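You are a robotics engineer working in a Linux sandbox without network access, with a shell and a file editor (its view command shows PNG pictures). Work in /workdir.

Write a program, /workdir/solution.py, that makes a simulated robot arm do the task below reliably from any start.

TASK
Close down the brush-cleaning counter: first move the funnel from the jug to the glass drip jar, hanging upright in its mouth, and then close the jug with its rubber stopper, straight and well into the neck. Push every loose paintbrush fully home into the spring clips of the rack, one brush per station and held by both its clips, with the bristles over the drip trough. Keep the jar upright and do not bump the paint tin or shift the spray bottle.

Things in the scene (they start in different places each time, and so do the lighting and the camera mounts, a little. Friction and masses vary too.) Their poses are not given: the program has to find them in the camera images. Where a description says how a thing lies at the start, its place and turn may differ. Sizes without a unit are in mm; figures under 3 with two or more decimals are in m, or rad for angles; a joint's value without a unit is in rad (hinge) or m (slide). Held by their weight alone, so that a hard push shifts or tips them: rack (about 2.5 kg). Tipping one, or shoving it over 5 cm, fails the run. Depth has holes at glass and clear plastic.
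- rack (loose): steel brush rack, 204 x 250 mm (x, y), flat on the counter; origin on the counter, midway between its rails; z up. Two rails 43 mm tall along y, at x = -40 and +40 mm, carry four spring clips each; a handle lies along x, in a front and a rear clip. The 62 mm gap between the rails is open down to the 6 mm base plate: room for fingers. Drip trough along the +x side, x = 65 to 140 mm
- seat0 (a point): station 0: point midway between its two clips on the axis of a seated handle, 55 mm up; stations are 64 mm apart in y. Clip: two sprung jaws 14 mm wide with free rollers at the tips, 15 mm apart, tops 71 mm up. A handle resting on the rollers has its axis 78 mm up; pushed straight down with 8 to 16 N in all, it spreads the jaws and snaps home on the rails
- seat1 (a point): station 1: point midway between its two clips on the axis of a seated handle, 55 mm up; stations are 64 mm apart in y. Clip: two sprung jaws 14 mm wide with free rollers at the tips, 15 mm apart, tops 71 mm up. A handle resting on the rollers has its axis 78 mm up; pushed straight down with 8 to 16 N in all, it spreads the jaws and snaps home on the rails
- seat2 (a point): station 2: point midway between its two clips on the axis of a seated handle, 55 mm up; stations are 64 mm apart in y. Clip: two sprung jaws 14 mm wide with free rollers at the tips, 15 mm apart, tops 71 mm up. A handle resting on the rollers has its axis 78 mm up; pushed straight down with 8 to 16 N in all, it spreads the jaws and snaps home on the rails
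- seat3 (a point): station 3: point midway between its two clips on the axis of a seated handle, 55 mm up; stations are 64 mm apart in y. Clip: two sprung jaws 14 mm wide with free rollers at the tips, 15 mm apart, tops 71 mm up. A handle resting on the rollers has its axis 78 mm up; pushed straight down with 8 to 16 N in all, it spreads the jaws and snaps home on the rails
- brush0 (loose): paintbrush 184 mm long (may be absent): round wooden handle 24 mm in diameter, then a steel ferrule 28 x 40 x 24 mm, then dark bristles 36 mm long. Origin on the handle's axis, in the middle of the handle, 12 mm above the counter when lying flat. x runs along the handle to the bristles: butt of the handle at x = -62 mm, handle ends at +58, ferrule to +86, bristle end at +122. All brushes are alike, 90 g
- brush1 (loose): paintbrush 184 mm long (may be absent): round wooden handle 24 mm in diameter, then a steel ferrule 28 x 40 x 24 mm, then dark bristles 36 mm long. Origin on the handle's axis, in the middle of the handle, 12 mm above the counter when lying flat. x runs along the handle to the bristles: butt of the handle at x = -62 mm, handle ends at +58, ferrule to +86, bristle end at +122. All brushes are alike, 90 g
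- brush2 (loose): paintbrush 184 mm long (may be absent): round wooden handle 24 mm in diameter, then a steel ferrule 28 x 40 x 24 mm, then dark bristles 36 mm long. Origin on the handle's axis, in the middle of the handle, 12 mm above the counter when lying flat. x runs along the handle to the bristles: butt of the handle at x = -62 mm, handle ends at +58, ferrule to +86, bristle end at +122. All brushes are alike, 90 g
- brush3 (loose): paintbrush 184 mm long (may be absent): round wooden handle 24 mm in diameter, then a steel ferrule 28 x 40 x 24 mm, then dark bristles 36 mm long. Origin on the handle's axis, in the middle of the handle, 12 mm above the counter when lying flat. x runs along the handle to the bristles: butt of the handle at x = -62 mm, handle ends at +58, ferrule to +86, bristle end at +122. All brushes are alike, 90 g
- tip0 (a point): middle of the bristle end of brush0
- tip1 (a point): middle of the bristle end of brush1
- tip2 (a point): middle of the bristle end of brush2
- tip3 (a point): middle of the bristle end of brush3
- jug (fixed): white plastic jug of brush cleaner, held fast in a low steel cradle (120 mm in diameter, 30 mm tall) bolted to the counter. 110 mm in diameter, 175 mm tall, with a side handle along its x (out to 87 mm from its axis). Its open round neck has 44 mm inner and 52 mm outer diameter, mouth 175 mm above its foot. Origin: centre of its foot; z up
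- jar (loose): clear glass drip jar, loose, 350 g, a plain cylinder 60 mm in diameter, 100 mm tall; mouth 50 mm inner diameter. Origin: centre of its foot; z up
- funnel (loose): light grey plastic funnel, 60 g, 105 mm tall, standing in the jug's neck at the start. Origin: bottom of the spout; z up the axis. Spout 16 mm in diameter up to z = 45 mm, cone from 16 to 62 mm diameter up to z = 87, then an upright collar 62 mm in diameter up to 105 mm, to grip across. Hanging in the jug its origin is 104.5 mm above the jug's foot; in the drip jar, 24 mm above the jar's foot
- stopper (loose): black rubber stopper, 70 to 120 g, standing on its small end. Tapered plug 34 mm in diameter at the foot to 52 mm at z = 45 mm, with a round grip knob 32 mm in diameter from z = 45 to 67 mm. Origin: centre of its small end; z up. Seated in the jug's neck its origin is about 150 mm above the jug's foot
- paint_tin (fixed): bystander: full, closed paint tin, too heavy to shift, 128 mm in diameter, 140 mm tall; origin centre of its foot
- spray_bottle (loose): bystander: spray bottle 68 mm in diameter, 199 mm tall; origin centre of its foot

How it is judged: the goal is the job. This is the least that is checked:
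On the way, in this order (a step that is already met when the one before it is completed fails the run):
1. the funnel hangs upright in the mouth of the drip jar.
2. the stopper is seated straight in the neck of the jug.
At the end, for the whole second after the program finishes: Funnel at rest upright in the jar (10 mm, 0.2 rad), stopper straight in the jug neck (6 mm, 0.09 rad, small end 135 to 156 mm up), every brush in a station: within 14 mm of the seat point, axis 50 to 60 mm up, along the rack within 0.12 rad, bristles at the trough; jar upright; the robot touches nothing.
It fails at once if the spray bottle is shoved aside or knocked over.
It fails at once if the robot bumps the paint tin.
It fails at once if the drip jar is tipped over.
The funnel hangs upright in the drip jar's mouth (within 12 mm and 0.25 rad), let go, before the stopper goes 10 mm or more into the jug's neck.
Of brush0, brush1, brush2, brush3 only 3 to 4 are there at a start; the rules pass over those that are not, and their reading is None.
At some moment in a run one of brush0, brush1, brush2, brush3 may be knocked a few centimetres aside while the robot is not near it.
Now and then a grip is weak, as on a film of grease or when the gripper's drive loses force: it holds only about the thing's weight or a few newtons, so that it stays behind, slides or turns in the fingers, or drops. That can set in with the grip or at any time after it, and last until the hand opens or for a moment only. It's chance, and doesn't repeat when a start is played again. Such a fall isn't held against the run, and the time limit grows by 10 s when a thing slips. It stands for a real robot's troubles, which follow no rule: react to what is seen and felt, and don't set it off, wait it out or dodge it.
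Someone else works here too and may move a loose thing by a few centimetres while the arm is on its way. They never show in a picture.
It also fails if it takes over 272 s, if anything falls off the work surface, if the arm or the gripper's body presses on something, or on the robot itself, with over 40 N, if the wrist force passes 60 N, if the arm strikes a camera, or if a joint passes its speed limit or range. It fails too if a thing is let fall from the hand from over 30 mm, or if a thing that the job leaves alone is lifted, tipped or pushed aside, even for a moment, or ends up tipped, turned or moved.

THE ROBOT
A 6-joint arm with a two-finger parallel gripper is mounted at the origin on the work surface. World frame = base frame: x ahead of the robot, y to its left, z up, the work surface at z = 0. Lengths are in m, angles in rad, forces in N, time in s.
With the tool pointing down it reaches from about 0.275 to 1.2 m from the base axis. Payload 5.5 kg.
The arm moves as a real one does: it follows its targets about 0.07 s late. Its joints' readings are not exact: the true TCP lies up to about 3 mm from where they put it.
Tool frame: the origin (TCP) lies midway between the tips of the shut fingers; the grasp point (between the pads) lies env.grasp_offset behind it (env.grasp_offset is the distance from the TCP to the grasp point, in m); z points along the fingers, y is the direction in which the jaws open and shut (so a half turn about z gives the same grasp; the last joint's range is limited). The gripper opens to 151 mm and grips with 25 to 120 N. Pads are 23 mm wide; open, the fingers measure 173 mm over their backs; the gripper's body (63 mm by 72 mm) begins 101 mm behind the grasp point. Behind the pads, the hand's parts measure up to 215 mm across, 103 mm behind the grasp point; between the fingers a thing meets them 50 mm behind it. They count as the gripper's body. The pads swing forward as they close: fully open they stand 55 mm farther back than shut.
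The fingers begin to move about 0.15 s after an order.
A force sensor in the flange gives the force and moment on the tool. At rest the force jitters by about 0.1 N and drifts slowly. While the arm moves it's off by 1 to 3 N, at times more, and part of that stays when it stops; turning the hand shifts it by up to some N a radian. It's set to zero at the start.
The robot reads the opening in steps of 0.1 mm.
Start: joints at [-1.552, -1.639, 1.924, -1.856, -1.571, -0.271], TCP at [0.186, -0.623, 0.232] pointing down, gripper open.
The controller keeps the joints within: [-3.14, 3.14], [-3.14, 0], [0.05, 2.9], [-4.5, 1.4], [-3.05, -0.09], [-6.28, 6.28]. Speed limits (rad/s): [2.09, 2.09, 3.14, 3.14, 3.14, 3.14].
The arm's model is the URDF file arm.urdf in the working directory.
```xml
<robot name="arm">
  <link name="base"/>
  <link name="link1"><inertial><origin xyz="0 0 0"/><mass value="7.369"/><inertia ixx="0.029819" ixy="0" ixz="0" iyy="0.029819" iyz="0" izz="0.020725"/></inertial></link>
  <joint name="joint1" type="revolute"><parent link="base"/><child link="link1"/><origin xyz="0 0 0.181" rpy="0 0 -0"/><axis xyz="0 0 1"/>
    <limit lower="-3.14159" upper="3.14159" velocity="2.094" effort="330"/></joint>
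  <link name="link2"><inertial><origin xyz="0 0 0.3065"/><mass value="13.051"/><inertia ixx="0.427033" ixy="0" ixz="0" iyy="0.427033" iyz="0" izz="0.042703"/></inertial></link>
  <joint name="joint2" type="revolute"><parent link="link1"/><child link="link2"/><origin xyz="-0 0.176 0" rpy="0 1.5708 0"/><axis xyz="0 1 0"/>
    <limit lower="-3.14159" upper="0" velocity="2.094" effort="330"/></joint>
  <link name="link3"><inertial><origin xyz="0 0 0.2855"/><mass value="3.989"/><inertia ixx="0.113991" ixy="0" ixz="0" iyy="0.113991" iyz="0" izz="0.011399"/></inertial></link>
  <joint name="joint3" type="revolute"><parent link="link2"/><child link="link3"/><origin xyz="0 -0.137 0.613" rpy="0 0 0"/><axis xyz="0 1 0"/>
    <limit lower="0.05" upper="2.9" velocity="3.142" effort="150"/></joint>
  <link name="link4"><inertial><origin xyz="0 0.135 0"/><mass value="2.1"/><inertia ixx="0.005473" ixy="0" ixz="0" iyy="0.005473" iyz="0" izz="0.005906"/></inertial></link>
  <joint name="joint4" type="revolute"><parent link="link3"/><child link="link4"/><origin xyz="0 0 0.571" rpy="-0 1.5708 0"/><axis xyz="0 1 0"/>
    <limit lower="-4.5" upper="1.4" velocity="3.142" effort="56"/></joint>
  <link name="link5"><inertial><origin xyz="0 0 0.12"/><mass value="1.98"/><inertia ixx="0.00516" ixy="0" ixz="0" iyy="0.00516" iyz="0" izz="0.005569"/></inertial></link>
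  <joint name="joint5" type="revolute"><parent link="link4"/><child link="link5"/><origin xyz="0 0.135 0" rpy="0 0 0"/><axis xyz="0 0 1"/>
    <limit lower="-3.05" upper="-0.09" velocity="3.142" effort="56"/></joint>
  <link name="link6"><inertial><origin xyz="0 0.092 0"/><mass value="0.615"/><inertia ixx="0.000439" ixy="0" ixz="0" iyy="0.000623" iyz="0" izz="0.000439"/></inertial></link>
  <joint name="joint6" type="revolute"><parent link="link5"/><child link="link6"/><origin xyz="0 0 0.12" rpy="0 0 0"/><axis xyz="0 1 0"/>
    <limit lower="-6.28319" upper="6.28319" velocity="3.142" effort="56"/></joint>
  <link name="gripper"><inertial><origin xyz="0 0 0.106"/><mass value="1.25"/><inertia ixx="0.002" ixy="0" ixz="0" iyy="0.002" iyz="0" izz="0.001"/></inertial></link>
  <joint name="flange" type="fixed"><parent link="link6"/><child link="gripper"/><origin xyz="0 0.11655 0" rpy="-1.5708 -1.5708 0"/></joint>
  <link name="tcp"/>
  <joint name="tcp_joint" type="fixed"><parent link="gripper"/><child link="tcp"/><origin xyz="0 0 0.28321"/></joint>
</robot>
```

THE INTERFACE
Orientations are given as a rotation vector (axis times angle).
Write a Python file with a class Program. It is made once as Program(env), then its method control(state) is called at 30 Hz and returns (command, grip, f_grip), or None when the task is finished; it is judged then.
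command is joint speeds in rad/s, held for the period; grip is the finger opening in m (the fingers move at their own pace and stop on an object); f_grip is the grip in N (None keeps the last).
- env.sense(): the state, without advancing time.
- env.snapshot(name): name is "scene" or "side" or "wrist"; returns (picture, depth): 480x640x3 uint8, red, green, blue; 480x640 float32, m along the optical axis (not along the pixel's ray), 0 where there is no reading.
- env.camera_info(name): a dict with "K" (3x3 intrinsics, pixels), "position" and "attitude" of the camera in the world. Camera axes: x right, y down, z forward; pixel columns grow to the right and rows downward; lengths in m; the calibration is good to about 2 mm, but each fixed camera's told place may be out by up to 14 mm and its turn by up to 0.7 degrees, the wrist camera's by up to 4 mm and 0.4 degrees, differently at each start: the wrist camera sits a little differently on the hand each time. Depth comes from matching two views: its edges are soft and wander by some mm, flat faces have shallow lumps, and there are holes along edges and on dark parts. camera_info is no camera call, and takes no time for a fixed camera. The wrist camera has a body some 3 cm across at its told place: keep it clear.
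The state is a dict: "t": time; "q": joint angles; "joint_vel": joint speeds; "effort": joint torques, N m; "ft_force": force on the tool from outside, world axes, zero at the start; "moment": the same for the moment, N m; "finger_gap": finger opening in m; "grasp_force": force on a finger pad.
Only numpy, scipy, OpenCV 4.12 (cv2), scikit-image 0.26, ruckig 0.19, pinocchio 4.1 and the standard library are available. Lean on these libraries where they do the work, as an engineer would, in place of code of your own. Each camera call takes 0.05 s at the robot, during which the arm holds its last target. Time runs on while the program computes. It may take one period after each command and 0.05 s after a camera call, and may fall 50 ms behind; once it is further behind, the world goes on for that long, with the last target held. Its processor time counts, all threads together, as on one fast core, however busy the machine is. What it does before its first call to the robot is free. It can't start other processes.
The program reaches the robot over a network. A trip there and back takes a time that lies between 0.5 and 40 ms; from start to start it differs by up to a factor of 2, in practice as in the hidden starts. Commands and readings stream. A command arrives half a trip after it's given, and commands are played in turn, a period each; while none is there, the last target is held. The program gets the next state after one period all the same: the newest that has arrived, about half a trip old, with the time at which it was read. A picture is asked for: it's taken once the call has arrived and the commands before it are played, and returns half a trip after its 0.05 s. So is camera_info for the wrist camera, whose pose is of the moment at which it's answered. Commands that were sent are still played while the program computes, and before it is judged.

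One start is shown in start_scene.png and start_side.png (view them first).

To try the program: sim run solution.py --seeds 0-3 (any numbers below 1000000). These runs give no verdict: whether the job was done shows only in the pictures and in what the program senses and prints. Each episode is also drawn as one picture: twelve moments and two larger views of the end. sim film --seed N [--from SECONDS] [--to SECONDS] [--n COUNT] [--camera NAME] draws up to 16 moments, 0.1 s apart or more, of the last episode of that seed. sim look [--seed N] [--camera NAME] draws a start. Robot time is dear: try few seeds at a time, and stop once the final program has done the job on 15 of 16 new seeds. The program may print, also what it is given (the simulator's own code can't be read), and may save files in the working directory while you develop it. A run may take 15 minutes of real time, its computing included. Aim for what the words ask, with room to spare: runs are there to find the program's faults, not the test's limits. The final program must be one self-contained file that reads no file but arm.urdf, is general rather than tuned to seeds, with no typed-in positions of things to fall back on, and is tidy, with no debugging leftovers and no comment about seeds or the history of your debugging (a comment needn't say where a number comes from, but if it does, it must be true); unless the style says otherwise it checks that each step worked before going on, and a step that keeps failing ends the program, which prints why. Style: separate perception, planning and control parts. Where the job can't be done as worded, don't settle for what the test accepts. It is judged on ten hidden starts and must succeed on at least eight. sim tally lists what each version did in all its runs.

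View /workdir/start_scene.png

View /workdir/start_side.png

```bash
cd /workdir; ls -la; sim --help; nproc; python -V; sim run --help; sim look --help; sim film --help
```

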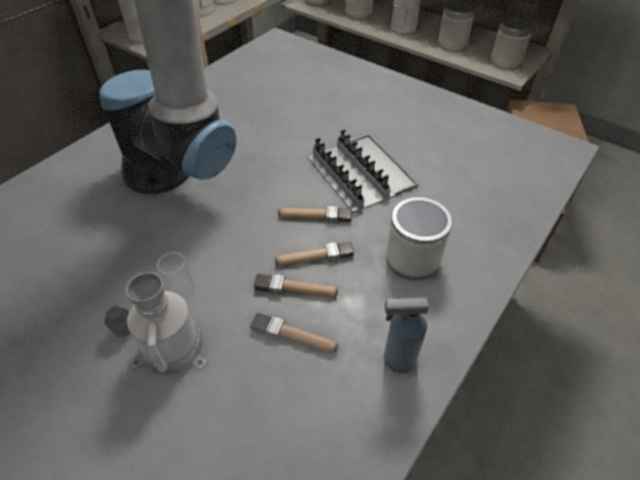

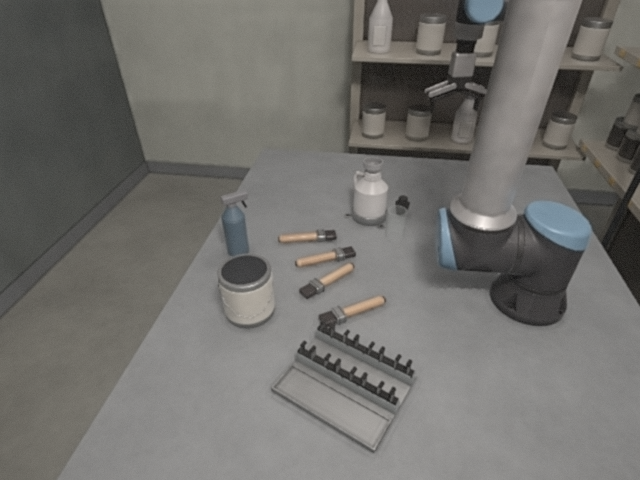

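```text
total 764
drwxr-xr-x  3 agent agent   4096 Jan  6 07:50 .
drwxr-xr-x 23 root  root    4096 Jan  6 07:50 ..
-rw-r--r--  1 agent agent   2863 Jan  1  1970 arm.urdf
drwxr-xr-x  2 agent agent   4096 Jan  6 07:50 pics
-rw-r--r--  1 agent agent 379208 Jan  1  1970 start_scene.png
-rw-r--r--  1 agent agent 383991 Jan  1  1970 start_side.png
usage: sim [-h] {run,look,film,tally} ...

positional arguments:
  {run,look,film,tally}

options:
  -h, --help            show this help message and exit
4
Python 3.13.15
usage: sim run [-h] [--seeds SEEDS] [--film] program

positional arguments:
  program

options:
  -h, --help     show this help message and exit
  --seeds SEEDS
  --film
usage: sim look [-h] [--seed SEED] [--camera CAMERA]

options:
  -h, --help       show this help message and exit
  --seed SEED
  --camera CAMERA
usage: sim film [-h] [--seed SEED] [--from START] [--to STOP] [--n N]
                [--camera CAMERA]

options:
  -h, --help       show this help message and exit
  --seed SEED
  --from START
  --to STOP
  --n N
  --camera CAMERA
```

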